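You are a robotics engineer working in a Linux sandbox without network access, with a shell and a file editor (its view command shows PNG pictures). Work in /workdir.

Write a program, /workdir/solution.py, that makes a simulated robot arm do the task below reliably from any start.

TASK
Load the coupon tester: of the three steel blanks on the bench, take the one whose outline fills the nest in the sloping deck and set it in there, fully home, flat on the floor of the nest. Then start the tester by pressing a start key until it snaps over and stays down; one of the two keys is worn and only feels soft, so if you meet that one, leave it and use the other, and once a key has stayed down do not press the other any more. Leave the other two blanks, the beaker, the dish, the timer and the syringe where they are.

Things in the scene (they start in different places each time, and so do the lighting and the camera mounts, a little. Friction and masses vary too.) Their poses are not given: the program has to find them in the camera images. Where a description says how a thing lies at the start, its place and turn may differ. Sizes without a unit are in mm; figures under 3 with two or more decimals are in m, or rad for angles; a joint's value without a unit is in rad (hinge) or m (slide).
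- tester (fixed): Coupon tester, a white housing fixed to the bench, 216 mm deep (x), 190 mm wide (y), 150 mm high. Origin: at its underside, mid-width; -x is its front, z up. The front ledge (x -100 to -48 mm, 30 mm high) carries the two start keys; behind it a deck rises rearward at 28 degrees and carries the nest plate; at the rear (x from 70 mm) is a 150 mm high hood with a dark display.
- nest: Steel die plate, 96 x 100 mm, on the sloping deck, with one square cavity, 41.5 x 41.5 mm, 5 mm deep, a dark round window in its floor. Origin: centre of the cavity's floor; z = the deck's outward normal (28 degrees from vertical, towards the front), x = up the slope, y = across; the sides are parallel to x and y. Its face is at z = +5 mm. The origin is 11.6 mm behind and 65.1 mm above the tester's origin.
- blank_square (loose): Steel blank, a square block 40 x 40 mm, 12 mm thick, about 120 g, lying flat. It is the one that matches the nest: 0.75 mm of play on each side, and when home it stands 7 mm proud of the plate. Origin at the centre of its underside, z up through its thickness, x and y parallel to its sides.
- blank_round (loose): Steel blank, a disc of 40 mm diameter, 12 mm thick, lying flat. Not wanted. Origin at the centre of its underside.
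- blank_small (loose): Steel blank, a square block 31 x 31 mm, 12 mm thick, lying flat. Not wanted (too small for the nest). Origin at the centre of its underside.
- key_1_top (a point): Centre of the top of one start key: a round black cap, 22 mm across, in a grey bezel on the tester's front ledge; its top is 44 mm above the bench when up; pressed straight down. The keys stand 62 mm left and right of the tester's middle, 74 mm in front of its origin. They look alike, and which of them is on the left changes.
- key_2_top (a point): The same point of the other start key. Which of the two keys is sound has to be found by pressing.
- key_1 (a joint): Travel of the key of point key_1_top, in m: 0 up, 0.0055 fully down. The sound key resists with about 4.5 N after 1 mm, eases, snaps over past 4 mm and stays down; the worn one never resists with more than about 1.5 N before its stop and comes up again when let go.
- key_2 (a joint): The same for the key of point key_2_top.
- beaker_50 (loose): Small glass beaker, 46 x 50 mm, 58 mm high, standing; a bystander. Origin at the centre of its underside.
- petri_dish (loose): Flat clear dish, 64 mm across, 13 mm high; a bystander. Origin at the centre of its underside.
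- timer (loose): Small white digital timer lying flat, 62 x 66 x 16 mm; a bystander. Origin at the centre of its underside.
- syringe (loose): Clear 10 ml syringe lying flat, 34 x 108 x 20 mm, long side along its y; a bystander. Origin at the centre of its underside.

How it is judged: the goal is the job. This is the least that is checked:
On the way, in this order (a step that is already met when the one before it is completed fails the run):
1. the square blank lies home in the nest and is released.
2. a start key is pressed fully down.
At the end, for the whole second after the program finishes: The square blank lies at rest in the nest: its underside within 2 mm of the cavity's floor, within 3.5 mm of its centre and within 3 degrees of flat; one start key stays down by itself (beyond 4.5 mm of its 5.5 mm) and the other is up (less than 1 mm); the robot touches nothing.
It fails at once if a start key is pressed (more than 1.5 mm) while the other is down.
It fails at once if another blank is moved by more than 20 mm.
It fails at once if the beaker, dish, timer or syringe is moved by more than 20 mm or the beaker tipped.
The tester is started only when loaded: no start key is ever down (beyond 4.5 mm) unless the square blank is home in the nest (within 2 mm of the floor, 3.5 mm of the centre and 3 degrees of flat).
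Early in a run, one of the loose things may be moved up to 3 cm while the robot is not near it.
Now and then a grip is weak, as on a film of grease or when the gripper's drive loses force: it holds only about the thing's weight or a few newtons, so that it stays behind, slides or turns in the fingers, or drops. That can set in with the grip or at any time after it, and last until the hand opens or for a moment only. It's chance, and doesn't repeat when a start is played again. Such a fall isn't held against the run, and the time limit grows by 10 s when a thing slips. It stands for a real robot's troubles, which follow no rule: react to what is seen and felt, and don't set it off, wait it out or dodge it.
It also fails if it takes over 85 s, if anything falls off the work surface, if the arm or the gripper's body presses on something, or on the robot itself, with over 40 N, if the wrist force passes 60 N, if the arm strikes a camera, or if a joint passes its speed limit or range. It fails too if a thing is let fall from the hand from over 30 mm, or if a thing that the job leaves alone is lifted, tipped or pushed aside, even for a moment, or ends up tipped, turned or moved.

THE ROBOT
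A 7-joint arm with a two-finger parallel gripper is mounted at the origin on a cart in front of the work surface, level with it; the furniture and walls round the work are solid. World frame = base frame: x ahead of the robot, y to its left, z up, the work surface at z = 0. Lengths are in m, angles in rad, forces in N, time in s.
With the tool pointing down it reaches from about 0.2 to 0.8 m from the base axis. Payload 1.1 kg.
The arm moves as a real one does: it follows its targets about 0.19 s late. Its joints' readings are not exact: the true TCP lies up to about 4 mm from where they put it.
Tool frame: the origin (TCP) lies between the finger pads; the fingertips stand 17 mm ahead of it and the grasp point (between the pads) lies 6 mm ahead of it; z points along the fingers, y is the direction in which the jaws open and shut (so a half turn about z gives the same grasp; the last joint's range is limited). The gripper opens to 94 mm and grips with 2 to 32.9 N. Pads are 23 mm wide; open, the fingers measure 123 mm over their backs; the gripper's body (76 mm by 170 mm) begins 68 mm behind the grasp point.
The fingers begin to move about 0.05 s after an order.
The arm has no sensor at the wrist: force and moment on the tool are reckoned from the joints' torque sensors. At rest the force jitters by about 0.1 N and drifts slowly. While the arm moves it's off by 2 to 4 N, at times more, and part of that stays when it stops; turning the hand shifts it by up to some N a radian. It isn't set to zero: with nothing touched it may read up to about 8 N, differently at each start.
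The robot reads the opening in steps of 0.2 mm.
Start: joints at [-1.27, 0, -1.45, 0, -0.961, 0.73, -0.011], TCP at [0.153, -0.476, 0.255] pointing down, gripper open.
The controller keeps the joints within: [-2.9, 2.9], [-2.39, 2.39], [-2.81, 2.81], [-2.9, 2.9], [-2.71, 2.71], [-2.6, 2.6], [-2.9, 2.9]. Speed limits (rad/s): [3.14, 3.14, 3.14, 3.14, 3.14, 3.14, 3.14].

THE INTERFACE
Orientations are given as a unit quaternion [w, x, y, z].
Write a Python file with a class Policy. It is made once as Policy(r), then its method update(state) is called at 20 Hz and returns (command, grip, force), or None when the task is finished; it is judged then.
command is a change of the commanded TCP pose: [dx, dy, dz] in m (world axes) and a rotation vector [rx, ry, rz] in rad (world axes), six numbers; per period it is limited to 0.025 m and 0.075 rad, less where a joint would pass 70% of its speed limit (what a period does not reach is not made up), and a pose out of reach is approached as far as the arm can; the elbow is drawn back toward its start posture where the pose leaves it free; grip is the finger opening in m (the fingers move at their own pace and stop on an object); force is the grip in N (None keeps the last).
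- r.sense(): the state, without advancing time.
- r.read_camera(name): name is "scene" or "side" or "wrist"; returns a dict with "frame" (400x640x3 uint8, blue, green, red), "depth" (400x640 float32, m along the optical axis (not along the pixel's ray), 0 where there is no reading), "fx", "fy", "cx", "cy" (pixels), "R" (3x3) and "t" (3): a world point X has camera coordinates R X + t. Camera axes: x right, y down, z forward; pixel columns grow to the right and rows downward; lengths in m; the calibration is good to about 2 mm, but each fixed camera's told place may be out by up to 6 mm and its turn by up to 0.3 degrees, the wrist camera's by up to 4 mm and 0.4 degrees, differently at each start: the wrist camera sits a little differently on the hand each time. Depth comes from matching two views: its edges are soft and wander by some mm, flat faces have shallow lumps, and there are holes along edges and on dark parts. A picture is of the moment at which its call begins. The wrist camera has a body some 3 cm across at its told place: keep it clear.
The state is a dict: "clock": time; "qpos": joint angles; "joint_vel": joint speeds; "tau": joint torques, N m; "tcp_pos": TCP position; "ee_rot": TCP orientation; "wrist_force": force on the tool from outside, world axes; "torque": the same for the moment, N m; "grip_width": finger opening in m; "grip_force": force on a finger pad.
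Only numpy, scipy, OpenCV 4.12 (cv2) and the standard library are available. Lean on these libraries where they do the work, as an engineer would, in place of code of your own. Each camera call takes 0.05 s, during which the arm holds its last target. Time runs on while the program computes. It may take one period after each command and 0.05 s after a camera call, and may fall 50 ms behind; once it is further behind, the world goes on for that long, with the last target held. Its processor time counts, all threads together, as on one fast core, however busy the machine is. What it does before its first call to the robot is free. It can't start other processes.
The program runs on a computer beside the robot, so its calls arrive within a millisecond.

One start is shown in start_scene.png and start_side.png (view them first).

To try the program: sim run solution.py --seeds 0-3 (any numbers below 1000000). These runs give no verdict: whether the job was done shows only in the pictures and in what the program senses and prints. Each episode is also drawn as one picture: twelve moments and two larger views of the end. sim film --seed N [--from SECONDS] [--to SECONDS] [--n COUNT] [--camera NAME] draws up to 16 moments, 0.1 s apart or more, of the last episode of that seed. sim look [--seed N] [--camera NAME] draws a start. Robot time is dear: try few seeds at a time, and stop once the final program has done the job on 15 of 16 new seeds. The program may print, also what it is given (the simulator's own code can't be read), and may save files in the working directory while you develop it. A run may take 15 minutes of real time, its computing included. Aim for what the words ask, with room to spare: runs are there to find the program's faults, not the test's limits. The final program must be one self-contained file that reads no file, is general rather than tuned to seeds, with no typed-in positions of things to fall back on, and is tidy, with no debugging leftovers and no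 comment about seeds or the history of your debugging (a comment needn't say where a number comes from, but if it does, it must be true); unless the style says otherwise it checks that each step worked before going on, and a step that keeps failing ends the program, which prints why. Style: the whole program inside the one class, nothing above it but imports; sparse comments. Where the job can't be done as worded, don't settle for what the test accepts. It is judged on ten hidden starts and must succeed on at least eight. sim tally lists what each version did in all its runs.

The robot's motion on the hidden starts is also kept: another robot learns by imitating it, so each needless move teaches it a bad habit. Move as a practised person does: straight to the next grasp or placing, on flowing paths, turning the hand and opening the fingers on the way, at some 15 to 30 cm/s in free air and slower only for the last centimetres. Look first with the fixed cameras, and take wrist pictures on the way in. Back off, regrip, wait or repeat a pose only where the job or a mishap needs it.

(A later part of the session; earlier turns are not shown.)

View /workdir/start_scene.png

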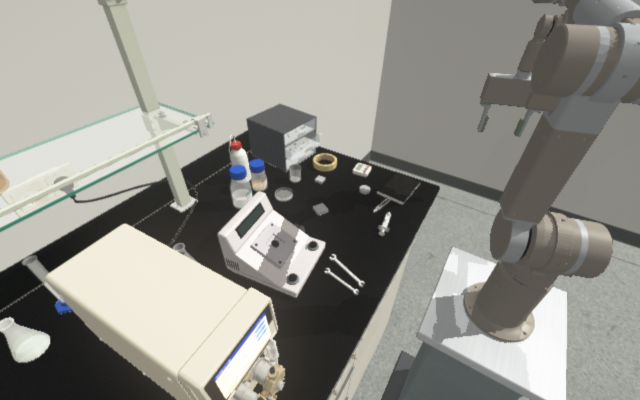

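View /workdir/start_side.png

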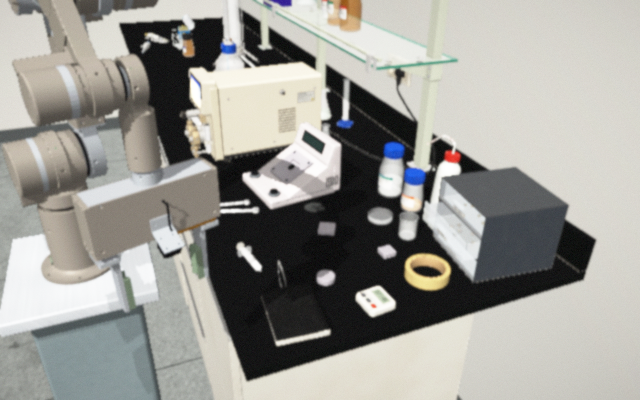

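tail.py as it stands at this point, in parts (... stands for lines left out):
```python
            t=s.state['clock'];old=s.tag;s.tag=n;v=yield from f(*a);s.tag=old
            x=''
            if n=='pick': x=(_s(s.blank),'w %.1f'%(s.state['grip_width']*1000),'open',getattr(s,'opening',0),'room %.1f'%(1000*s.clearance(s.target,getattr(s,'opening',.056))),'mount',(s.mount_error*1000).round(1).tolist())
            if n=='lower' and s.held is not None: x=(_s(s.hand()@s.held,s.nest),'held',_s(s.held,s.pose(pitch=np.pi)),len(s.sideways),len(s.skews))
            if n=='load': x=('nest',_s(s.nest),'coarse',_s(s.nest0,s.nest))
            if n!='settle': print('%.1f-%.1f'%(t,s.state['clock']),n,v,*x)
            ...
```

```bash
cd /workdir; python3 - <<'E'
s=open('solution.py').read()
def between(a,b,new):
    global s
    i=s.index(a);j=s.index(b,i);s=s[:i]+new+s[j:]
def rep(a,b):
    global s
    assert s.count(a)==1,(a,s.count(a));s=s.replace(a,b)
rep("BRACKET = (-0.0186,","BRACKET = (-0.0193,")
between("            if (yield from self.pick()) and","    def pick",'''            if self.is_home(self.blank) or ((yield from self.pick()) and (yield from self.load())):
                if (yield from self.to_first_key()):
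                    yield from self.start_tester()
                    return
            yield from self.find_again()
        raise RuntimeError("the blank was not in the nest after five tries")

''')
rep("        self.goal, self.grip = self.best_grasp()\n","        self.goal, self.opening = self.best_grasp()\n        self.grip = self.opening\n")
rep("            self.goal, self.grip = self.best_grasp(before)\n","            self.goal, self.opening = self.best_grasp(before)\n            self.grip = self.opening\n")
rep("self.opening, self.grip = self.grip, 0.0","self.grip = 0.0")
rep("lambda: self.watch_carry(aim), 0.05,","lambda: self.watch_carry(aim), 0.07,")
rep("0.011, 0.05)","0.011, 0.07)")
rep("                return (yield from self.release())\n","                yield from self.let_go(self.NARROW)\n                return True\n")
between("            if astray > 0.00045","            if height < floor - 0.0003",'''            if astray > 0.0006 and self.CAVITY + 0.0003 < at[2] and height < self.CAVITY + 0.002 and waited < 35:
                speed, waited = 0.003 * (height > self.CAVITY + 0.0008), waited + 1
''')
between("    def release","        self.blank = self.nest.copy()",'''    def let_go(self, opening):
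        self.grip = opening
        for _ in range(8):
            if self.state["grip_force"] < 1.0:
                return
            yield

    def to_first_key(self):
        """Heads for the first key, checking on the way that the blank has stayed home."""
''')
rep("        self.blank = self.nest.copy()\n        self.home = None\n","        self.home = True if self.is_home(self.blank) else None\n")
rep('''            self.grip = self.opening
            for _ in range(4):
                yield
''','')
between("        here, tester = self.hand(), self.tester()","        for lookout in lookouts:",'''        back = 0.03 if self.state["tcp_pos"][2] > 0.06 else 0.0
        yield from self.let_go(self.opening)
        here, tester = self.target, self.tester()
        below = self.pose((*here[:2, 3], max(here[2, 3], 0.12)), np.arctan2(-here[1, 0], -here[0, 0]))
        below = below @ self.pose((-back, 0, 0))
        if np.abs(self.into(tester, here[:3, 3])[:2]).max() < 0.11:
            below = tester @ self.pose((-0.125, 0, 0.17))
        lookouts = [below, None] + [tester @ self.pose((x, y, 0.2))
                                    for x, y in ((-0.24, 0.03), (-0.24, -0.15), (-0.08, -0.2))]
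''')
rep("            self.grip = self.WIDE\n            yield from self.settle(0.005)","            yield from self.settle(0.008)")
rep("self.home = np.abs(self.corner_heights(face)).max() < 0.0025","self.home = self.is_home(face)")
rep("    def corner_heights",'''    def is_home(self, blank):
        place = self.in_nest(blank)
        return bool(np.hypot(*place[:2]) < 0.003 and abs(place[2]) < 0.0015
                    and np.abs(self.corner_heights(blank)).max() < 0.002)

    def corner_heights''')
rep("(0.92 * (along[-2] - along[1]))","(0.83 * (along[-2] - along[1]))")
rep("beside = self.SLANT[:2] * max(height - self.CAVITY, 0.0003)","beside = self.SLANT[:2] * np.maximum(height - self.CAVITY + np.array([0, 0.0005]), (0.0003, 0.0005))")
rep('''                cost += 6 * max(1 - self.clearance(grasp, opening) / 0.008, 0) ** 2
''','''                room = min(self.clearance(grasp, opening), self.clearance(self.nudged(grasp, lurch), opening) + 0.002)
                cost += 6 * max(1 - room / 0.008, 0) ** 2
''')
rep("        least, best = np.inf, None\n","        # At lift-off the hand first strays a little towards the base.\n        lurch = -self.clip(self.blank[:3, 3] * (1, 1, 0), 0.005)\n        least, best = np.inf, None\n")
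rep("beside = self.SLANT[:2] * np.maximum(height - self.CAVITY + np.array([0, 0.0005]), (0.0003, 0.0005))","beside = self.SLANT[:2] * max(height - self.CAVITY, 0) + self.ENTRY")
rep("    SLANT = np.array([0.45, -0.2, 1.0])\n","    SLANT = np.array([0.45, -0.2, 1.0])\n    ENTRY = (0.0, -0.00015)\n")
open('solution.py','w').write(s)
t=open('tail.py').read()
t=t.replace(' release',' to_first_key').replace("if n=='lower' and s.held is not None: x=(","if n=='lower' and s.held is not None: x=('rim',next((l[4][:2] for l in s.log if l[1]['clock']>t and l[4][2]<5.15),None),")
open('tail.py','w').write(t)
E
cat > inj1.py <<'E'

_B2=Policy
class Policy(_B2):
    n=0
    def lower(s,aim):
        s.n+=1
        yield from super().lower(aim+(np.array([(.0018,0),(0,-.0018)][s.n-1]) if s.n<3 else 0))
E
sed -i 's/for aim in 0.0007 \* np.array(\[(0, 0), (0, 0), /for aim in 0.0007 * np.array([(0, 0), (0, 0), (0, 0), /' solution.py
sh go.sh 4-5 inj1.py | tee d/out.txt;  for n in $(grep -o 'd/r[0-9_]*' d/out.txt|head -1); do echo $n; python3 lg.py $n 6 30 | grep -E '^(lower|load)' | cut -c1-150; done
```

```text
seed 4: ran (62.98 s, 0.23 s of it while the program computed)
  peaks (forces smoothed over 0.04 s; joint_speed as a share of its limit): {'wrist_N': 35.43, 'joint_speed': 0.52}
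  printed:
    survey 0.27 [557.02, -39.68, 0.0, 13.46, 0.0, 0.0]
    0.0-5.4 pick True [579.31, -48.73, -0.69, 13.24, -0.37, -0.25] w 39.6 open 0.056 room 15.3 mount [0.2, -1.8, 2.3]
    7.0-8.1 lower None rim [0.96, -1.77] [1.03, -1.72, 4.87, 0.71, 0.41, 0.16] held [-1.07, -0.25, -23.53, 0.49, 0.44, -0.09] 3 7
    The blank met the rim; aiming again.
    8.6-9.6 lower None rim None [1.8, -5.98, 5.24, 0.4, 0.31, 0.09] held [-1.23, -0.3, -23.61, 0.49, 0.15, -0.38] 4 11
    The blank met the rim; aiming again.
    10.2-11.2 lower None rim [1.65, -3.29] [1.65, -3.3, 5.05, 0.45, 0.3, 0.15] held [-1.2, -0.16, -23.51, 0.49, 0.57, 0.28] 4 15
    The blank met the rim; aiming again.
    11.8-12.7 lower None rim None [1.61, -5.43, 5.15, 0.18, 0.37, 0.08] held [-1.14, -0.28, -23.56, 0.49, 0.38, -0.27] 4 19
    The blank met the rim; aiming again.
    13.2-14.0 lower None rim [2.56, -7.37] [2.56, -7.32, 5.05, 0.14, 0.4, -0.06] held [-1.19, -0.18, -23.5, 0.49, 0.42, 0.22] 4 23
    The blank met the rim; aiming again.
    14.6-15.4 lower None rim None [0.72, -6.49, 5.16, 0.36, 0.49, -0.04] held [-1.0, -0.23, -23.53, 0.47, 0.42, -0.04] 4 27
    The blank met the rim; aiming again.
    15.9-16.9 lower None rim None [1.65, -3.5, 5.35, 0.46, 0.38, 0.11] held [-1.17, -0.25, -23.58, 0.41, 0.18, -0.24] 4 31
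    The blank met the rim; aiming again.
    The blank sits badly in the fingers; setting it down.
    16.9-20.9 put_back None
    5.4-20.9 load False nest [625.77, 114.28, 65.23, -11.11, -28.41, -0.11] coarse [-2.59, -7.35, 1.24, -0.8, 0.41, -0.32]
    Looking for the blank again.
    20.9-22.0 find_again None
    22.0-24.5 pick True [579.14, -53.97, -0.78, 13.7, -0.48, 0.01] w 39.6 open 0.056 room 20.0 mount [0.2, -1.8, 2.3]
    26.1-26.8 lower None rim [0.14, -8.37] [0.28, -8.23, 5.1, 1.16, 0.92, 0.0] held [0.85, -0.27, -21.02, 0.2, -0.34, -0.61] 3 7
    The blank met the rim; aiming again.
    27.3-28.0 lower None rim None [1.27, -10.82, 5.1, 0.85, 1.06, -0.0] held [0.83, -0.19, -20.9, 0.16, 0.03, -0.27] 3 10
    The blank met the rim; aiming again.
    28.5-29.2 lower None rim [1.97, -11.4] [2.11, -10.94, 5.07, 0.77, 0.99, 0.01] held [0.86, -0.12, -20.88, 0.08, 0.01, -0.06] 3 14
    The blank met the rim; aiming again.
    29.8-30.4 lower None rim None [0.84, -11.45, 5.02, 0.66, 1.12, 0.07] held [0.89, -0.16, -20.93, 0.11, -0.19, -0.21] 3 18
    The blank met the rim; aiming again.
    31.0-31.7 lower None rim [0.83, -9.17] [0.84, -9.17, 5.04, 0.95, 1.07, -0.02] held [0.88, -0.2, -20.93, 0.11, 0.03, -0.37] 3 21
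    The blank met the rim; aiming again.
    32.2-32.9 lower None rim [1.4, -12.95] [1.3, -12.45, 4.96, 0.79, 0.88, -0.09] held [0.92, -0.2, -20.97, 0.11, -0.28, -0.38] 3 25
    The blank met the rim; aiming again.
    33.4-34.1 lower None rim None [1.91, -9.8, 5.13, 0.86, 1.18, -0.08] held [0.88, -0.26, -20.98, 0.12, -0.26, -0.65] 3 29
    The blank met the rim; aiming again.
    The blank sits badly in the fingers; setting it down.
    34.1-38.1 put_back None
    24.5-38.1 load False nest [625.78, 114.06, 65.2, -11.05, -28.47, -0.21] coarse [-2.62, -7.13, 1.28, -0.85, 0.47, -0.25]
    Looking for the blank again.
    38.1-39.3 find_again None
    39.3-41.7 pick True [580.68, -62.7, -0.72, 14.68, -0.05, -0.11] w 39.9 open 0.056 room 25.7 mount [0.2, -1.8, 2.3]
    The blank sits badly in the fingers; setting it down.
    42.1-45.6 put_back None
    41.7-45.6 load False nest [625.78, 114.06, 65.2, -11.05, -28.47, -0.21] coarse [-2.62, -7.13, 1.28, -0.85, 0.47, -0.25]
    Looking for the blank again.
    45.6-46.7 find_again None
    46.7-49.2 pick True [583.38, -70.83, -0.74, 15.87, -0.22, -0.41] w 39.9 open 0.056 room 31.0 mount [0.2, -1.8, 2.3]
    The blank sits badly in the fingers; setting it down.
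    49.5-53.0 put_back None
    49.2-53.0 load False nest [625.78, 114.06, 65.2, -11.05, -28.47, -0.21] coarse [-2.62, -7.13, 1.28, -0.85, 0.47, -0.25]
    Looking for the blank again.
    53.0-54.1 find_again None
    54.1-56.6 pick True [586.38, -78.54, -0.82, 17.93, -0.28, 0.13] w 39.9 open 0.056 room 34.3 mount [0.2, -1.8, 2.3]
    The blank sits badly in the fingers; setting it down.
    56.9-60.4 put_back None
    56.6-60.4 load False nest [625.78, 114.06, 65.2, -11.05, -28.47, -0.21] coarse [-2.62, -7.13, 1.28, -0.85, 0.47, -0.25]
    Looking for the blank again.
    60.4-61.5 find_again None
    Stopped: the blank was not in the nest after five tries
    end 61.5 key_down None d/r19950_1636
seed 5: ran (20.24 s, 0.14 s of it while the program computed)
  peaks (forces smoothed over 0.04 s; joint_speed as a share of its limit): {'wrist_N': 11.97, 'joint_speed': 0.33}
  printed:
    survey 0.29 [671.8, -194.35, 0.0, 14.01, 0.0, 0.0]
    0.0-4.1 pick True [671.6, -196.86, -1.12, 11.63, -0.38, -0.08] w 39.6 open 0.056 room 13.8 mount [1.2, -3.4, 0.3]
    6.5-8.1 lower None rim [2.87, 0.27] [2.65, 0.29, 4.36, 0.02, -0.19, 0.07] held [-2.0, -0.08, -23.66, -0.29, 0.73, -0.69] 4 9
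    The blank met the rim; aiming again.
    8.7-10.3 lower None rim [1.02, -1.58] [0.99, -1.57, 4.88, 0.02, -0.19, 0.06] held [-2.04, -0.07, -23.61, -0.29, 0.49, -0.66] 4 13
    The blank met the rim; aiming again.
    10.8-13.0 lower None rim [0.24, -0.0] [-0.76, 0.19, 0.16, -0.02, -0.05, 0.07] held [-1.92, -0.12, -23.65, -0.27, 0.44, -0.87] 4 17
    4.1-13.2 load True nest [629.53, 177.06, 65.22, -5.71, -28.53, 0.05] coarse [0.69, -5.62, -0.5, -0.63, 0.53, -0.39]
       home check [-0.07, -0.05, 0.02, -0.0, 0.33, -0.25]
    13.2-14.5 to_first_key True
    14.5-15.7 press False
    17.0-18.2 press True
    The tester is loaded and started.
    end 18.9 key_down True d/r19820_1638
seed 4 drawn, picture: /workdir/pics/film_13_4.png
seed 5 drawn, picture: /workdir/pics/film_13_5.png
2 run
d/r19950_1636
load 6.02 [583.3 -39.8  85.3] v257 [ 2.2 38.5 45.9] [ 1.4 -1.  -2.7] 39.6 30.0 
load 6.07 [584.3 -32.8  97. ] v274 [ 2.5 40.2 41.6] [ 1.3 -2.9 -3.2] 39.6 30.0 
load 6.12 [584.8 -25.2 107.7] v263 [ 3.4 42.2 37.7] [ 0.2 -1.8 -3.4] 39.6 30.0 
load 6.17 [584.8 -17.9 117.1] v239 [ 6.6 56.3 40.3] [ 0.5 -2.4 -2.7] 39.6 30.0 
load 6.27 [585.7  -2.5 132.9] v220 [ 7.6 52.4 28.9] [-0.2 -2.7 -3.1] 39.6 30.0 
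load 6.32 [586.4   4.7 138.9] v188 [ 8.7 56.3 25.4] [-1.3 -3.8 -1.3] 39.6 30.0 
load 6.37 [587.8  12.8 144.4] v198 [ 9.1 58.8 20.7] [-1.6 -2.8 -1.7] 39.6 30.0 
load 6.42 [589.7  22.2 149.7] v220 [ 9.1 59.2 13.8] [-0.2 -2.7 -1.3] 39.6 30.0 
load 6.47 [591.2  32.7 154.2] v230 [ 9.4 57.   5.3] [-1.6 -3.  -2.8] 39.6 30.0 
load 6.52 [592.8  43.7 157.4] v232 [11.8 57.7 -9.9] [-1.7 -1.8 -0.5] 39.6 30.0 
load 6.62 [596.5  64.5 160.6] v214 [  9.5  40.  -19.9] [-0.5 -3.4 -0.7] 39.6 30.0 
load 6.67 [598.6  72.5 161.3] v167 [  8.5  34.1 -27. ] [-0.1 -1.7 -0.4] 39.6 30.0 
load 6.72 [601.1  79.8 158.6] v163 [  7.1  28.4 -30.1] [-0.9 -1.9 -0.2] 39.6 30.0 
load 6.77 [603.3  86.3 153.5] v170 [  5.7  23.3 -30.2] [-0.9 -1.4 -0.4] 39.6 30.0 
load 6.82 [605.1  91.3 147.2] v165 [  4.6  19.4 -28.3] [ 0.2 -0.5  0.2] 39.6 30.0 
load 6.87 [606.5  95.  140.3] v158 [  3.9  16.7 -25.2] [ 0.  -2.2 -1.2] 39.6 30.0 
load 6.92 [607.5  98.  133.4] v152 [  3.7  14.9 -20.4] [-1.1 -1.3  0.8] 39.6 30.0 
lower 7.02 [608.6 102.6 121.4] v129 [  4.9  11.4 -15.4] [-1.4 -0.2  0.1] 39.6 30.0 [10.25, -13.12, 29.22, 0.17, 0.98, 0.45]
lower 7.12 [609.2 105.6 114.5] v75 [  4.5   8.8 -11.1] [-0.1 -1.7 -0.5] 39.6 30.0 [9.09, -11.67, 26.75, 0.26, 0.97, 0.4]
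lower 7.17 [610.1 106.9 112.6] v49 [  3.9   7.9 -11.2] [-0.4 -1.4 -0. ] 39.6 30.0 [8.7, -10.3, 24.79, 0.27, 0.89, 0.37]
lower 7.22 [611.6 108.1 110.5] v57 [  2.5   7.  -10.8] [-0.8 -1.9  0.4] 39.6 30.0 [8.94, -8.84, 22.34, 0.31, 0.67, 0.3]
lower 7.27 [612.8 109.1 107.6] v66 [ 1.5  6.2 -9.3] [-0.5 -1.8  0.8] 39.6 30.0 [8.52, -7.61, 19.35, 0.4, 0.51, 0.23]
lower 7.32 [613.1 109.9 104.3] v69 [ 1.3  5.6 -7.1] [-0.5 -1.3 -0.1] 39.6 30.0 [7.02, -6.87, 16.31, 0.46, 0.5, 0.15]
lower 7.37 [613.  110.4 101.2] v63 [ 1.4  5.5 -5.9] [ 0.  -0.7 -0. ] 39.6 30.0 [4.48, -6.17, 11.55, 0.53, 0.33, -0.44]
lower 7.47 [613.3 111.2  97.1] v42 [ 1.3  4.8 -2.5] [-0.7 -1.9 -1.2] 39.6 30.0 [3.77, -5.81, 9.99, 0.54, 0.32, -0.45]
lower 7.52 [613.5 111.5  96. ] v23 [ 1.1  4.6 -2. ] [-2.3 -1.2 -0.9] 39.6 30.0 [3.42, -5.47, 8.93, 0.58, 0.31, -0.42]
lower 7.57 [614.  111.9  95.3] v18 [ 0.7  4.3 -1.9] [-1.6 -1.6 -0.5] 39.6 30.0 [3.42, -4.97, 8.15, 0.65, 0.25, -0.35]
lower 7.62 [614.4 112.3  94.7] v16 [ 0.3  3.9 -1.5] [-0.9 -1.8 -1. ] 39.6 30.0 [3.44, -4.42, 7.52, 0.83, 0.2, -0.27]
lower 7.67 [614.4 113.2  94. ] v23 [ 0.3  3.1 -0.9] [-1.3 -2.2 -1.7] 39.6 30.0 [2.94, -3.53, 6.93, 0.87, 0.23, -0.14]
lower 7.72 [614.2 114.   93.1] v24 [ 0.5  2.3 -0.2] [-0.5 -1.9 -0.7] 39.6 30.0 [2.22, -2.73, 6.33, 0.85, 0.29, -0.03]
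lower 7.77 [614.  114.5  92.4] v18 [0.7 1.8 0.4] [ 0.6 -1.3 -1.2] 39.6 30.0 [1.6, -2.25, 5.8, 0.84, 0.34, 0.04]
lower 7.82 [613.9 114.8  91.8] v12 [0.8 1.6 0.8] [ 1.1 -1.7 -1.1] 39.6 30.0 [1.2, -1.98, 5.4, 0.83, 0.38, 0.08]
lower 7.87 [613.9 115.   91.5] v8 [0.9 1.4 0.5] [ 0.6 -1.1  0.1] 39.6 30.0 [0.96, -1.77, 5.13, 0.82, 0.39, 0.11]
lower 7.92 [613.9 115.   91.4] v2 [1.1 1.4 0. ] [-0.8 -1.3  2.2] 39.6 30.0 [0.93, -1.69, 5.06, 0.82, 0.4, 0.11]
lower 7.97 [614.  115.   91.4] v1 [ 1.3  1.4 -0.4] [-2.3 -0.2  3.6] 39.6 30.0 [0.97, -1.71, 5.03, 0.8, 0.4, 0.12]
lower 8.02 [614.  115.   91.3] v2 [0.9 1.5 0.3] [-5.3  1.   7.6] 39.6 30.0 [0.98, -1.72, 4.94, 0.75, 0.41, 0.15]
load 8.07 [614.1 115.   91.3] v2 [-2.5  2.1  6.5] [-7.9  2.1 10.9] 39.6 30.0 
load 8.17 [614.1 114.9  91.2] v0 [-4.5  2.3 11.4] [-9.1  2.  12.3] 39.6 30.0 
load 8.22 [614.1 115.   91.2] v0 [-6.3  1.7 18.1] [-9.2  2.2 12.3] 39.6 30.0 
load 8.27 [614.1 114.9  91.4] v4 [-7.   0.3 25. ] [-2.5 -0.1  3. ] 39.6 30.0 
load 8.32 [613.4 114.9  92.4] v24 [-5.9 -1.6 30.2] [ 0.2 -0.3 -2. ] 39.6 30.0 
load 8.37 [610.9 114.1  95. ] v73 [-1.6 -3.2 32. ] [ 1.  -0.5 -3.8] 39.6 30.0 
load 8.42 [608.5 113.2  99.8] v110 [ 1.5 -1.7 22.2] [-0.2 -0.8 -3.5] 39.6 30.0 
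load 8.47 [607.  112.3 105.5] v119 [3.8 0.4 9.7] [-0.3 -0.3 -2.4] 39.6 30.0 
load 8.57 [606.  109.2 113.1] v83 [ 5.   3.9 -0.5] [-0.8 -1.1 -3.1] 39.6 30.0 
lower 8.62 [606.9 108.6 114.7] v40 [ 4.7  4.  -9.4] [ 0.1 -1.5 -2.1] 39.6 30.0 [7.2, -9.26, 28.26, 0.66, 0.07, 0.13]
lower 8.72 [607.1 108.5 114.6] v2 [  4.8   4.4 -11.7] [-1.4 -0.8 -2.2] 39.6 30.0 [6.85, -9.32, 27.85, 0.42, 0.11, 0.11]
lower 8.77 [607.2 108.3 112.9] v33 [  5.    5.  -12.1] [-0.9 -1.1 -0.6] 39.6 30.0 [6.15, -9.6, 26.36, 0.37, 0.18, 0.04]
lower 8.82 [608.  108.8 110.3] v56 [  4.3   4.8 -11.2] [-1.3 -2.7 -0.8] 39.6 30.0 [5.53, -8.91, 23.7, 0.44, 0.24, 0.05]
lower 8.87 [609.1 109.4 107.1] v70 [ 3.4  4.3 -9.3] [-0.8 -0.8  0.9] 39.6 30.0 [4.77, -8.06, 20.38, 0.52, 0.32, 0.09]
lower 8.92 [609.7 109.6 103.6] v71 [ 2.9  4.4 -7. ] [-1.6 -2.1  0.6] 39.6 30.0 [3.6, -7.76, 17.04, 0.5, 0.43, 0.08]
lower 8.97 [610.  109.8 100.5] v62 [ 2.7  4.3 -4.8] [-1.  -1.8 -0.6] 39.6 30.0 [2.34, -7.52, 14.2, 0.48, 0.54, 0.07]
lower 9.02 [610.5 110.1  98.2] v47 [ 2.3  4.3 -4.5] [-0.7 -0.6 -0.2] 39.6 30.0 [1.55, -7.03, 10.71, 0.4, 1.05, -0.21]
lower 9.12 [611.7 110.2  95.7] v28 [ 1.1  4.3 -2.6] [-0.9 -0.7  1. ] 39.6 30.0 [1.55, -6.89, 9.53, 0.41, 1.01, -0.22]
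lower 9.17 [612.4 110.3  95.2] v17 [ 0.5  4.2 -2.7] [-2.3 -0.9  0.7] 39.6 30.0 [1.93, -6.61, 8.81, 0.39, 0.92, -0.18]
lower 9.22 [614.1 110.8  96.1] v39 [-1.2  3.7 -3.7] [-1.4 -0.7  0.2] 39.6 30.0 [3.85, -5.7, 8.75, 0.36, 0.6, -0.03]
lower 9.27 [615.8 111.3  96.9] v39 [-2.9  3.3 -4.7] [-2.  -2.3 -1.4] 39.6 30.0 [5.76, -4.79, 8.71, 0.36, 0.28, 0.13]
lower 9.32 [616.1 111.4  96.3] v12 [-3.2  3.3 -4.3] [-2.4 -2.  -1.7] 39.6 30.0 [5.78, -4.69, 8.11, 0.37, 0.16, 0.18]
lower 9.37 [615.4 111.1  95.1] v30 [-2.4  3.6 -3.2] [-1.7 -1.3 -0.7] 39.6 30.0 [4.59, -5.14, 7.29, 0.38, 0.2, 0.15]
lower 9.42 [614.6 110.8  93.8] v30 [-1.6  3.9 -2.1] [-1.6 -0.7  0. ] 39.6 30.0 [3.34, -5.55, 6.54, 0.39, 0.26, 0.13]
lower 9.47 [614.1 110.6  92.9] v21 [-1.1  4.1 -1.4] [-0.1 -1.7  0.5] 39.6 30.0 [2.5, -5.82, 5.99, 0.4, 0.29, 0.11]
lower 9.52 [613.8 110.5  92.1] v18 [-0.8  4.2 -0.5] [-0.1 -1.1  1.1] 39.6 30.0 [1.85, -6.0, 5.37, 0.41, 0.32, 0.1]
lower 9.57 [613.8 110.5  91.9] v3 [-0.8  4.2 -0.4] [-4.7 -0.3  7.3] 39.6 30.0 [1.79, -5.99, 5.24, 0.42, 0.31, 0.09]
load 9.62 [613.8 110.5  91.9] v0 [-4.2  4.8  5.7] [-4.7 -0.3  7.4] 39.6 30.0 
load 9.72 [613.9 110.5  91.9] v0 [-6.2  5.  10.6] [-4.3 -0.3  7.2] 39.6 30.0 
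load 9.77 [613.9 110.5  92. ] v0 [-7.7  4.6 17.4] [-4.5 -0.2  7.5] 39.6 30.0 
load 9.82 [613.7 110.5  92. ] v4 [-7.9  3.6 24.5] [ 1.5 -0.9  1.2] 39.6 30.0 
load 9.87 [612.5 109.9  92.7] v30 [-5.8  2.7 30. ] [ 0.6 -0.3 -1.1] 39.6 30.0 
load 9.92 [609.8 108.1  95.3] v82 [-0.7  2.8 31.5] [-0.6  0.4 -2.5] 39.6 30.0 
load 9.97 [607.7 106.3 100.1] v111 [ 2.1  5.3 21.7] [ 1.8 -1.1 -3.2] 39.6 30.0 
load 10.02 [606.  104.8 105.1] v111 [4.6 8.  9.8] [-1.6 -0.6 -3.4] 39.6 30.0 
load 10.12 [606.5 105.5 113.7] v86 [ 4.4  7.9 -1.3] [-1.7 -2.2 -2.3] 39.6 30.0 
lower 10.17 [607.8 106.  115.8] v50 [  4.    8.3 -10.6] [-1.  -1.4 -1.7] 39.6 30.0 [9.15, -11.0, 28.82, 0.31, 0.1, -0.1]
lower 10.27 [607.9 107.3 115.6] v13 [  4.1   7.4 -12.9] [-2.1 -1.9 -1.4] 39.6 30.0 [8.61, -10.42, 28.35, 0.18, 0.1, -0.18]
lower 10.32 [608.1 107.5 114. ] v33 [  4.2   7.6 -13.3] [-1.4 -2.  -0.5] 39.6 30.0 [7.91, -10.29, 26.86, 0.29, 0.11, -0.3]
lower 10.37 [608.8 108.2 110.9] v66 [  3.6   7.1 -11.9] [-1.3 -1.9  0.5] 39.6 30.0 [6.96, -9.42, 23.83, 0.39, 0.16, -0.25]
lower 10.42 [609.5 108.9 107. ] v79 [ 3.1  6.6 -9.5] [-1.4 -1.3  0.5] 39.6 30.0 [5.57, -8.57, 20.19, 0.49, 0.26, -0.22]
lower 10.47 [610.  109.5 103.4] v74 [ 2.7  6.2 -7. ] [-0.4 -1.3  2.1] 39.6 30.0 [4.14, -7.86, 16.83, 0.59, 0.37, -0.19]
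lower 10.52 [610.5 110.1 100.5] v60 [ 2.3  5.8 -5. ] [-1.6 -0.3  0.2] 39.6 30.0 [3.07, -7.21, 14.08, 0.66, 0.44, -0.16]
lower 10.57 [611.  110.6  98.3] v46 [ 2.   5.8 -4.7] [-0.4 -0.4 -0.1] 39.6 30.0 [1.9, -6.04, 10.59, 0.59, 0.92, 0.45]
lower 10.67 [612.  111.4  95.6] v30 [ 1.1  5.1 -2.5] [-0.9 -1.7 -0.4] 39.6 30.0 [1.67, -5.57, 9.41, 0.55, 0.91, 0.49]
lower 10.72 [612.3 111.7  94.8] v19 [ 0.9  4.8 -2.3] [-1.7 -2.5 -1. ] 39.6 30.0 [1.51, -5.14, 8.56, 0.35, 0.9, 0.53]
lower 10.77 [612.8 112.4  94.3] v20 [ 0.4  4.1 -2. ] [-2.9 -1.7 -0.8] 39.6 30.0 [1.63, -4.36, 7.95, 0.17, 0.79, 0.51]
lower 10.82 [613.7 112.7  94.1] v19 [-0.5  3.9 -2. ] [-1.8 -1.5 -0.1] 39.6 30.0 [2.35, -3.94, 7.44, 0.22, 0.59, 0.41]
lower 10.87 [614.4 113.   94. ] v15 [-1.2  3.7 -2.1] [-2.3 -1.  -0.1] 39.6 30.0 [2.95, -3.6, 7.03, 0.3, 0.42, 0.33]
lower 10.92 [614.8 113.2  93.8] v10 [-1.5  3.4 -2. ] [-2.  -0.3 -0.4] 39.6 30.0 [3.14, -3.31, 6.68, 0.34, 0.34, 0.28]
lower 10.97 [615.  113.5  93.6] v7 [-1.7  3.2 -2. ] [-1.6 -0.3 -0.4] 39.6 30.0 [3.2, -3.05, 6.43, 0.36, 0.29, 0.25]
lower 11.02 [615.1 113.6  93.4] v5 [-1.8  3.1 -2. ] [-1.7 -1.  -0.4] 39.6 30.0 [3.25, -2.87, 6.24, 0.37, 0.25, 0.24]
lower 11.07 [615.1 113.7  93.1] v7 [-1.8  3.  -1.6] [-1.3 -1.1 -0.4] 39.6 30.0 [3.05, -2.84, 5.93, 0.39, 0.23, 0.23]
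< truncated lines 175-218 >
...83, -2.6, 12.05, 0.48, 0.54, 0.75]
lower 13.72 [613.8 113.9  97.9] v28 [-0.4  3.1 -4.8] [-1.4 -0.  -0.5] 39.6 30.0 [3.95, -2.58, 10.86, 0.46, 0.49, 0.75]
lower 13.77 [614.3 113.7  97.2] v19 [-0.9  3.5 -4.6] [-2.  -0.3 -0.7] 39.6 30.0 [4.06, -2.77, 9.93, 0.37, 0.45, 0.7]
lower 13.82 [614.8 112.4  96.3] v33 [-1.4  4.8 -4. ] [-0.1 -1.  -0.3] 39.6 30.0 [4.42, -4.01, 8.8, 0.26, 0.37, 0.5]
lower 13.87 [615.  110.9  94.9] v41 [-1.5  6.4 -2.8] [-1.3  0.  -1.1] 39.6 30.0 [4.14, -5.56, 7.39, 0.23, 0.34, 0.25]
lower 13.92 [614.7 109.8  93.4] v39 [-1.2  7.5 -1.3] [0.4 0.  0.1] 39.6 30.0 [3.29, -6.75, 6.04, 0.19, 0.38, 0.07]
lower 13.97 [614.4 109.2  92.2] v27 [-0.9  8.  -0.1] [-4.9  1.3  7.8] 39.6 30.0 [2.56, -7.37, 5.05, 0.15, 0.42, -0.03]
load 14.02 [614.4 109.3  92.1] v1 [-4.2  8.6  6. ] [-5.3 -1.   8. ] 39.6 30.0 
load 14.12 [614.5 109.7  92.2] v4 [-6.4  8.4 10.8] [-3.  -1.2  4.3] 39.6 30.0 
load 14.17 [614.4 110.3  92.1] v12 [-7.9  7.  17.6] [-1.3 -1.3  3.4] 39.6 30.0 
load 14.22 [613.7 111.3  91.7] v26 [-7.5  4.3 25.2] [ 0.  -0.  -0.7] 39.6 30.0 
load 14.27 [612.3 111.9  92.4] v34 [-5.4  1.3 30.5] [ 0.5  0.1 -2.7] 39.6 30.0 
load 14.32 [609.7 111.1  95.3] v80 [-0.7 -0.8 31.9] [ 0.6 -0.5 -2.7] 39.6 30.0 
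load 14.37 [606.7 111.1  99.6] v103 [ 3.1 -0.2 22.8] [ 0.8 -0.6 -2.2] 39.6 30.0 
load 14.42 [604.  111.8 104.1] v107 [ 6.6  0.3 11.5] [ 0.5 -0.8 -4. ] 39.6 30.0 
load 14.52 [605.4 112.3 114.2] v103 [ 5.5  0.3 -1.5] [-1.5 -0.4 -1.7] 39.6 30.0 
lower 14.57 [607.1 111.7 116.7] v62 [  4.6   2.1 -11.5] [-0.4 -1.7 -1.1] 39.6 30.0 [7.64, -6.63, 30.18, 0.81, 0.81, 0.28]
lower 14.67 [607.6 111.2 116.8] v7 [  4.4   2.9 -14.1] [-1.6  0.5 -1.5] 39.6 30.0 [7.83, -6.64, 29.91, 0.53, 0.77, 0.27]
lower 14.72 [608.8 110.7 116.1] v29 [  3.5   3.8 -15.4] [-1.8 -0.9 -1.5] 39.6 30.0 [8.69, -6.95, 28.71, 0.42, 0.59, 0.22]
lower 14.77 [611.  110.8 114.6] v54 [  1.4   4.  -15.6] [-2.  -1.1 -0.1] 39.6 30.0 [9.99, -6.43, 26.34, 0.38, 0.32, 0.25]
lower 14.82 [612.9 111.1 112. ] v64 [ -0.3   3.9 -14.4] [-0.9 -0.6  0.6] 39.6 30.0 [10.38, -5.74, 23.24, 0.35, 0.15, 0.29]
lower 14.87 [613.5 111.1 108.4] v74 [ -0.8   4.1 -12. ] [-0.5 -0.7 -0.3] 39.6 30.0 [9.24, -5.6, 19.75, 0.35, 0.16, 0.26]
lower 14.92 [613.3 110.8 104.4] v80 [-0.5  4.5 -9. ] [ 0.3 -2.   0.6] 39.6 30.0 [7.15, -5.94, 16.35, 0.35, 0.27, 0.18]
lower 14.97 [612.9 110.5 100.9] v71 [-0.1  5.  -7.3] [ 0.5 -2.  -0.6] 39.6 30.0 [3.95, -6.61, 11.35, 0.36, 0.67, -0.15]
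lower 15.07 [612.6 110.2  96.3] v46 [ 0.2  5.5 -3.3] [-0.6 -2.   0.3] 39.6 30.0 [3.0, -6.76, 9.66, 0.36, 0.7, -0.18]
lower 15.12 [612.7 110.2  95. ] v26 [ 0.2  5.6 -2.7] [-0.1 -1.9  0.3] 39.6 30.0 [2.5, -6.74, 8.48, 0.36, 0.67, -0.17]
lower 15.17 [612.9 110.4  94. ] v22 [-0.   5.4 -1.8] [-0.7 -1.1  0.3] 39.6 30.0 [2.17, -6.49, 7.48, 0.37, 0.58, -0.11]
lower 15.22 [612.9 110.4  92.9] v22 [ 0.1  5.4 -0.9] [-0.8 -0.7 -0.1] 39.6 30.0 [1.62, -6.45, 6.55, 0.38, 0.53, -0.07]
lower 15.27 [612.7 110.4  91.9] v20 [ 0.2  5.4 -0. ] [-0.5 -0.7 -1.1] 39.6 30.0 [1.06, -6.48, 5.76, 0.38, 0.51, -0.05]
lower 15.32 [612.7 110.4  91.3] v13 [0.3 5.4 0.6] [-3.1 -0.6  4.2] 39.6 30.0 [0.7, -6.48, 5.21, 0.38, 0.49, -0.04]
load 15.37 [612.7 110.4  91.2] v1 [-3.1  6.1  6.8] [-5.1  0.   6.3] 39.6 30.0 
load 15.47 [612.9 110.4  91.3] v2 [-5.2  6.2 11.5] [-6.  -0.1  6.6] 39.6 30.0 
load 15.52 [612.9 110.4  91.3] v1 [-6.8  5.7 18.3] [-5.7 -0.2  6.5] 39.6 30.0 
load 15.57 [612.8 110.4  91.4] v3 [-6.8  4.4 25.4] [ 0.3 -0.8  0.6] 39.6 30.0 
load 15.62 [611.9 110.5  92.3] v27 [-4.7  2.6 30.7] [ 0.2 -0.4 -1.1] 39.6 30.0 
load 15.67 [609.5 109.9  95.3] v76 [ 0.1  1.  32. ] [ 0.  -0.8 -3.5] 39.6 30.0 
load 15.72 [607.5 108.8 100.3] v110 [ 2.9  2.8 22.1] [-0.2 -0.4 -2.4] 39.6 30.0 
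load 15.77 [605.8 107.5 105.3] v110 [ 5.4  5.3 10.3] [-1.4 -0.9 -2.6] 39.6 30.0 
load 15.87 [606.4 108.7 114.1] v89 [ 5.2  4.6 -1.1] [-1.3 -1.9 -2.4] 39.6 30.0 
lower 15.92 [607.7 109.4 116.3] v54 [  4.8   4.9 -10.8] [-0.7 -0.7 -3.1] 39.6 30.0 [9.69, -7.97, 30.03, 0.76, 0.07, 0.21]
lower 16.02 [609.1 109.9 117. ] v17 [  3.7   4.9 -14.1] [-1.7 -1.6 -2. ] 39.6 30.0 [9.77, -7.75, 29.38, 0.71, 0.11, 0.19]
lower 16.07 [609.  109.8 114.9] v43 [  4.    5.2 -14. ] [-2.  -1.2  0.1] 39.6 30.0 [8.58, -7.84, 27.55, 0.6, 0.29, 0.11]
lower 16.12 [609.  110.1 111.2] v74 [  4.3   5.3 -12. ] [-1.3 -0.3 -0.6] 39.6 30.0 [6.66, -7.64, 24.33, 0.5, 0.5, 0.05]
lower 16.17 [609.8 110.9 107.4] v79 [ 3.6  4.7 -9.6] [-2.4 -1.7 -0. ] 39.6 30.0 [5.4, -6.66, 20.69, 0.41, 0.58, 0.1]
lower 16.22 [610.7 111.6 104. ] v71 [ 2.8  4.2 -7.4] [-1.8 -0.8 -1.2] 39.6 30.0 [4.47, -5.76, 17.38, 0.35, 0.61, 0.16]
lower 16.27 [611.6 111.6 101.5] v54 [ 2.   4.3 -5.8] [-1.8 -2.5 -1.6] 39.6 30.0 [4.08, -5.53, 14.74, 0.35, 0.58, 0.13]
lower 16.32 [612.5 111.6  99.7] v41 [ 1.2  4.5 -5.9] [-1.6 -2.4 -0.1] 39.6 30.0 [4.23, -5.35, 11.4, 0.34, 0.79, -0.33]
lower 16.42 [613.9 111.6  97.4] v27 [-0.2  4.6 -4.2] [-2.2 -1.4  1.2] 39.6 30.0 [4.31, -5.18, 10.24, 0.33, 0.74, -0.32]
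lower 16.47 [614.6 111.9  96.9] v17 [-0.8  4.5 -4.3] [-1.5 -1.1  1.2] 39.6 30.0 [4.66, -4.8, 9.53, 0.34, 0.65, -0.27]
lower 16.52 [615.6 112.7  96.8] v26 [-1.8  3.7 -4.4] [-1.4 -0.7 -0.5] 39.6 30.0 [5.46, -3.73, 9.05, 0.37, 0.43, -0.08]
lower 16.57 [615.7 113.1  95.9] v21 [-1.9  3.2 -3.6] [-0.9  0.2 -0.8] 39.6 30.0 [5.07, -3.21, 8.21, 0.4, 0.33, 0.05]
lower 16.62 [615.1 113.2  94.5] v31 [-1.3  3.2 -2.4] [-0.5 -0.8 -0.6] 39.6 30.0 [3.84, -3.28, 7.29, 0.42, 0.34, 0.08]
lower 16.67 [614.5 113.1  93.3] v27 [-0.6  3.3 -1.3] [-0.6 -0.9  0.5] 39.6 30.0 [2.72, -3.44, 6.52, 0.44, 0.38, 0.1]
lower 16.72 [614.2 113.2  92.5] v17 [-0.3  3.3 -0.7] [-0.2 -1.4  0.3] 39.6 30.0 [2.06, -3.45, 5.98, 0.45, 0.38, 0.12]
lower 16.77 [614.  113.1  91.7] v15 [-0.1  3.3 -0.1] [-2.6 -0.5  3.8] 39.6 30.0 [1.57, -3.5, 5.39, 0.47, 0.39, 0.12]
lower 16.82 [614.1 113.1  91.7] v1 [-0.2  3.4 -0.1] [-5.3  0.1  6.1] 39.6 30.0 [1.61, -3.5, 5.34, 0.47, 0.38, 0.11]
load 24.47 [578.6 -57.8  20.1] v0 [0.4 3.8 9.2] [-0.1 -1.9  1.7] 39.6 30.0 
load 24.57 [578.6 -57.8  20.1] v0 [ 0.4  3.8 14.5] [-0.2 -1.6  1.8] 39.6 30.0 
load 24.62 [578.6 -57.8  20.1] v0 [ 0.4  3.9 21.5] [-0.2 -1.7  1.6] 39.6 30.0 
load 24.67 [578.6 -57.8  20.1] v1 [ 0.5  4.7 30.3] [-0.3 -1.8  1.6] 39.6 30.0 
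load 24.72 [577.7 -57.6  20.9] v24 [ 1.7  6.6 39.8] [ 0.7 -1.3 -0.8] 39.6 30.0 
load 24.77 [575.4 -57.3  23.8] v75 [ 4.5 10.1 48.5] [ 1.9 -1.2 -3.7] 39.6 30.0 
load 24.82 [574.  -56.9  29.5] v116 [ 7.5 21.3 64.9] [ 0.7 -1.4 -4.2] 39.6 30.0 
load 24.92 [576.7 -56.3  48.9] v197 [ 5.9 28.  55.6] [ 0.  -0.6 -4.1] 39.6 30.0 
load 24.97 [578.9 -56.1  59.6] v219 [ 4.9 35.9 54.3] [ 0.  -2.2 -2.9] 39.6 30.0 
load 25.02 [581.  -54.1  70.9] v234 [ 4.1 42.4 51.6] [ 1.4 -2.6 -1.7] 39.6 30.0 
load 25.07 [582.6 -49.3  82.8] v258 [ 3.9 46.7 47.6] [ 1.3 -3.2 -3.9] 39.6 30.0 
load 25.12 [583.9 -42.4  94.5] v272 [ 4.1 49.5 43.2] [ 1.1 -2.2 -3.2] 39.6 30.0 
load 25.17 [584.8 -33.5 105.2] v278 [ 4.9 51.  39.1] [ 0.9 -3.3 -2.1] 39.6 30.0 
load 25.22 [585.1 -24.5 114.6] v261 [ 8.2 64.1 40.7] [ 0.4 -3.4 -1.4] 39.6 30.0 
load 25.32 [586.3  -7.4 130.2] v232 [ 8.9 58.7 29. ] [-1.1 -3.5 -2.3] 39.6 30.0 
load 25.37 [587.2   0.4 136.1] v196 [10.1 62.4 25.6] [-1.9 -3.3 -2.1] 39.6 30.0 
load 25.42 [588.9   8.9 141.4] v204 [10.4 64.8 21.1] [-0.8 -2.3 -2.7] 39.6 30.0 
load 25.47 [590.9  18.8 146.3] v223 [10.4 65.1 15.2] [-1.9 -3.6 -1.5] 39.6 30.0 
load 25.52 [592.5  29.6 150.3] v234 [10.7 63.2  7.9] [-0.8 -3.3 -2.4] 39.6 30.0 
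load 25.57 [594.2  40.9 153.4] v237 [11.8 62.8 -6.1] [-0.9 -2.1 -1.6] 39.6 30.0 
load 25.67 [598.2  62.4 156.5] v220 [  8.9  44.4 -16.2] [-0.8 -1.7 -1.3] 39.6 30.0 
load 25.72 [600.3  70.7 157.5] v173 [  7.6  37.8 -23.8] [-1.2 -2.3 -1.3] 39.6 30.0 
load 25.77 [602.4  78.1 155.2] v160 [  6.2  31.4 -27.6] [-2.2 -1.9  0.6] 39.6 30.0 
load 25.82 [604.2  84.4 150.5] v163 [  5.   25.9 -28.2] [-0.3 -1.6  0.3] 39.6 30.0 
load 25.87 [605.8  89.2 144.6] v155 [  3.9  21.7 -27.1] [-1.2 -1.9  0.1] 39.6 30.0 
load 25.92 [606.9  92.6 138. ] v150 [  3.1  18.9 -24.6] [-1.2 -1.   0.3] 39.6 30.0 
load 25.97 [607.7  95.2 131.1] v148 [  3.2  17.6 -21.3] [ 0.1 -0.9 -0.3] 39.6 30.0 
lower 26.07 [608.1  98.9 118.4] v132 [  3.4  15.3 -16.5] [ 0.7 -1.5  0.2] 39.6 30.0 [10.37, -17.02, 28.78, 0.57, 1.36, 0.32]
lower 26.17 [608.5 101.5 110.6] v83 [  3.4  13.  -11.2] [-0.  -1.7 -0.5] 39.6 30.0 [8.9, -15.64, 25.88, 0.64, 1.42, 0.35]
lower 26.22 [609.2 102.8 108.2] v56 [  2.8  12.1 -10.8] [-1.3 -2.3 -0.3] 39.6 30.0 [8.23, -14.23, 23.53, 0.63, 1.38, 0.39]
lower 26.27 [610.4 103.9 105.5] v64 [ 1.8 11.2 -9.8] [-1.2 -1.7 -0.4] 39.6 30.0 [7.78, -12.89, 20.67, 0.7, 1.19, 0.36]
lower 26.32 [610.8 104.8 101.9] v74 [ 1.5 10.5 -7.6] [-0.9 -1.1 -0.6] 39.6 30.0 [6.36, -11.92, 17.41, 0.83, 1.1, 0.28]
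lower 26.37 [610.7 105.6  98.2] v76 [ 1.8 10.  -5. ] [-1.1 -1.1 -0.3] 39.6 30.0 [4.33, -11.22, 14.28, 0.92, 1.12, 0.2]
lower 26.42 [610.5 106.3  95.1] v63 [ 2.1  9.6 -3.9] [-0.8 -1.9 -0.4] 39.6 30.0 [1.57, -10.18, 9.67, 1.05, 1.14, -0.22]
lower 26.52 [610.8 107.2  91.1] v41 [ 1.9  8.8 -0.5] [-1.9 -1.8 -0.4] 39.6 30.0 [0.9, -9.75, 8.16, 1.07, 1.12, -0.22]
lower 26.57 [611.1 107.5  90. ] v23 [ 1.7  8.6 -0. ] [-0.9 -2.1  0.8] 39.6 30.0 [0.59, -9.37, 7.11, 1.1, 1.09, -0.19]
lower 26.62 [611.5 108.   89.2] v20 [1.3 8.3 0.2] [-1.9 -1.1  1.3] 39.6 30.0 [0.47, -8.86, 6.23, 1.13, 1.02, -0.1]
lower 26.67 [611.7 108.3  88.4] v18 [1.1 8.  0.8] [-2.3 -1.2 -0.3] 39.6 30.0 [0.25, -8.5, 5.46, 1.15, 0.96, -0.04]
lower 26.72 [611.8 108.4  88. ] v8 [1.1 7.9 1.2] [-7.6 -1.5  8.7] 39.6 30.0 [0.14, -8.37, 5.12, 1.16, 0.94, -0.02]
load 26.77 [611.9 108.5  88.1] v4 [-2.3  8.3  7.3] [-9.  -0.5  9.9] 39.6 30.0 
load 26.87 [612.3 108.7  88.2] v4 [-4.7  8.2 12. ] [-10.6  -0.2  11.4] 39.6 30.1 
load 26.92 [612.3 108.7  88.2] v1 [-6.2  7.6 18.8] [-10.5   0.1  11.3] 39.6 30.1 
load 26.97 [612.3 108.7  88.3] v2 [-6.4  6.2 25.8] [-6.  -0.6  5.6] 39.6 30.0 
load 27.02 [611.6 108.7  89.2] v21 [-4.8  4.3 31. ] [-0.8 -0.3 -1.6] 39.6 30.0 
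load 27.07 [608.9 108.2  91.2] v70 [ 0.3  2.6 32.6] [ 0.2 -0.2 -1.7] 39.6 30.0 
load 27.12 [605.1 107.7  94.1] v96 [ 4.9  4.4 21.6] [-0.  -1.1 -4.3] 39.6 30.0 
load 27.22 [602.5 108.1 104. ] v103 [7.9 4.6 7.8] [-1.5 -0.6 -1.9] 39.6 30.0 
load 27.27 [604.9 108.2 109.8] v124 [ 5.7  4.9 -0.2] [-0.5 -0.3 -0.8] 39.6 30.0 
lower 27.32 [606.3 107.7 111.8] v51 [ 5.3  6.5 -9.9] [-0.5 -0.2 -0.7] 39.6 30.0 [6.98, -10.01, 28.4, 1.22, 1.43, 0.69]
lower 27.42 [608.5 108.3 112.7] v25 [  3.3   6.3 -13.3] [-1.9  0.4 -2.2] 39.6 30.0 [8.97, -8.78, 28.31, 0.99, 1.08, 0.92]
lower 27.47 [610.4 108.5 113. ] v37 [  1.7   6.4 -15.6] [-2.1 -1.1 -2.2] 39.6 30.0 [10.77, -8.2, 27.77, 0.82, 0.74, 1.01]
lower 27.52 [611.9 107.4 111.1] v53 [  0.3   7.7 -15.4] [-1.5 -0.6  0. ] 39.6 30.0 [11.44, -9.0, 25.29, 0.73, 0.56, 0.85]
lower 27.57 [612.5 106.1 107.1] v86 [ -0.1   9.3 -12.8] [-0.3 -0.8  0.7] 39.6 30.0 [10.27, -10.25, 21.34, 0.72, 0.59, 0.59]
lower 27.62 [612.3 105.1 102.3] v98 [ 0.2 10.5 -9.2] [-0.6 -0.3 -0.7] 39.6 30.0 [7.92, -11.34, 17.12, 0.7, 0.75, 0.37]
lower 27.67 [611.9 104.5  97.9] v88 [ 0.7 11.5 -6.8] [-0.5 -1.  -0.7] 39.6 30.0 [3.89, -12.68, 10.57, 0.69, 1.32, -0.04]
lower 27.77 [611.7 103.8  92.2] v58 [ 0.9 12.3 -1.7] [-1.4 -0.8 -0.5] 39.6 30.0 [2.8, -12.94, 8.45, 0.69, 1.37, -0.11]
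lower 27.82 [611.9 104.   90.7] v31 [ 0.8 12.2 -0.8] [-1.  -1.4  0.4] 39.6 30.0 [2.19, -12.78, 7.05, 0.7, 1.35, -0.12]
lower 27.87 [612.2 104.7  89.5] v27 [ 0.6 11.6 -0.3] [-1.1 -1.1  0.9] 39.6 30.0 [1.81, -11.96, 6.0, 0.74, 1.23, -0.05]
lower 27.92 [612.2 105.5  88.6] v25 [ 0.6 10.8  0.7] [-4.5 -1.7  5.7] 39.6 30.0 [1.25, -11.2, 5.21, 0.79, 1.14, 0.01]
load 27.97 [612.3 105.8  88.5] v8 [-2.8 11.1  7. ] [-7.2 -2.8  9.4] 39.6 30.0 
load 28.07 [612.8 106.8  88.6] v11 [-5.3 10.3 11.6] [-7.8 -3.2  9. ] 39.6 30.0 
load 28.12 [612.8 107.   88.6] v5 [-6.8  9.4 18.5] [-7.2 -3.7  9. ] 39.6 30.0 
load 28.17 [612.6 107.5  88.5] v11 [-6.9  7.5 25.6] [-2.7 -2.6  2.5] 39.6 30.0 
load 28.22 [611.6 107.9  89.1] v24 [-5.   5.1 31. ] [ 0.8 -1.7 -3.3] 39.6 30.0 
load 28.27 [609.  106.9  91.5] v73 [-0.   3.9 31.9] [ 1.4 -0.9 -3.5] 39.6 30.0 
load 28.32 [605.7 106.1  94.9] v96 [ 4.3  6.  20.6] [ 0.8 -1.8 -1.7] 39.6 30.0 
load 28.42 [602.6 107.2 104.3] v99 [7.9 5.5 7.5] [-0.6 -2.1 -2.6] 39.6 30.0 
load 28.47 [604.5 108.  109.5] v112 [6.2 5.1 0.2] [-1.  -1.1 -2.7] 39.6 30.0 
lower 28.52 [606.3 108.  111.8] v59 [ 5.3  6.2 -9.9] [-1.4 -1.7 -1.6] 39.6 30.0 [7.24, -10.28, 28.7, 1.38, 1.25, 0.49]
lower 28.62 [606.7 106.7 111.3] v15 [  5.2   8.  -11.9] [-2.5 -0.9 -1.4] 39.6 30.0 [6.91, -10.96, 27.87, 1.34, 1.31, 0.44]
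lower 28.67 [607.5 106.8 109.9] v33 [  4.6   8.2 -12.5] [-2.1 -1.4  0.4] 39.6 30.0 [6.9, -10.66, 26.22, 1.17, 1.28, 0.48]
lower 28.72 [609.2 107.8 107.5] v61 [  3.    7.5 -11.9] [-2.3 -0.8 -0.4] 39.6 30.0 [7.15, -9.3, 23.49, 0.87, 1.14, 0.62]
lower 28.77 [610.9 107.6 104.7] v66 [  1.5   7.9 -10.4] [-2.   0.4  0.2] 39.6 30.0 [7.33, -9.16, 20.18, 0.74, 1.02, 0.57]
lower 28.82 [612.2 106.9 101.9] v64 [ 0.3  8.8 -8.8] [-1.2 -1.7 -0.4] 39.6 30.0 [7.32, -9.66, 17.02, 0.71, 0.92, 0.43]
lower 28.87 [613.2 106.4  99.3] v56 [-0.6  9.4 -7.2] [-2.  -1.1  0.2] 39.6 30.0 [7.06, -9.95, 14.27, 0.7, 0.86, 0.34]
lower 28.92 [613.3 106.   96.5] v56 [-0.7 10.1 -6.1] [-1.6 -0.5  0.2] 39.6 30.0 [4.56, -10.83, 9.54, 0.58, 1.16, 0.11]
lower 29.02 [612.7 105.3  91.7] v49 [-0.  10.9 -1.9] [-0.   0.3 -0.4] 39.6 30.0 [3.28, -11.21, 7.75, 0.59, 1.22, 0.05]
lower 29.07 [612.6 105.1  90.2] v32 [ 0.2 11.2 -1. ] [ 0.5  1.4 -0.5] 39.6 30.0 [2.46, -11.48, 6.42, 0.59, 1.22, 0.02]
lower 29.12 [612.7 105.   89. ] v23 [ 0.1 11.3  0. ] [-1.7  0.8  2.7] 39.6 30.0 [2.04, -11.53, 5.36, 0.62, 1.15, 0.02]
lower 29.17 [612.7 105.1  88.7] v6 [ 0.  11.2  0.3] [-6.8 -1.2 10.1] 39.6 30.0 [1.97, -11.4, 5.09, 0.7, 1.07, -0.0]
load 29.22 [612.9 105.6  88.8] v9 [-3.4 11.4  6.4] [-8.1 -1.4  9.9] 39.6 30.0 
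load 29.32 [613.3 106.2  88.9] v7 [-5.8 10.9 11.2] [-8.5 -2.8 10.6] 39.6 30.0 
load 29.37 [613.3 106.3  88.9] v3 [-7.4 10.2 18. ] [-7.4 -3.2 11.3] 39.6 30.0 
load 29.42 [613.  106.9  88.8] v12 [-7.5  8.2 25.1] [-2.4 -1.3  2.5] 39.6 30.0 
load 29.47 [612.1 107.   89.4] v22 [-5.8  6.1 30.5] [-0.2 -0.4 -2.9] 39.6 30.0 
load 29.52 [609.5 106.5  91.6] v69 [-0.9  4.4 31.6] [-0.3 -2.3 -3.7] 39.6 30.0 
load 29.57 [605.8 107.   94.9] v99 [ 3.6  5.2 20.4] [-0.2 -1.9 -2.8] 39.6 30.0 
load 29.67 [602.3 108.1 104.1] v99 [7.5 4.7 7.3] [-1.6 -1.8 -4.3] 39.6 30.0 
load 29.72 [604.3 107.8 109.3] v111 [ 5.8  5.3 -0.1] [-0.8 -1.2 -2.3] 39.6 30.0 
lower 29.77 [605.7 107.3 111.3] v51 [ 5.3  7.  -9.6] [-1.  -1.1 -2.3] 39.6 30.0 [5.93, -10.78, 28.1, 1.23, 1.19, 0.37]
lower 29.87 [607.1 107.7 111.8] v16 [  4.1   7.  -12.6] [-1.6 -1.7 -2.2] 39.6 30.0 [7.37, -9.84, 28.08, 1.0, 0.93, 0.53]
lower 29.92 [609.  107.9 112. ] v38 [  2.4   7.2 -14.8] [-3.1 -1.7 -1.5] 39.6 30.0 [9.16, -9.22, 27.34, 0.9, 0.64, 0.61]
lower 29.97 [610.5 107.8 109.7] v53 [  1.1   7.6 -14.3] [-0.7 -1.6 -1.1] 39.6 30.0 [9.43, -9.07, 24.69, 0.88, 0.53, 0.57]
```

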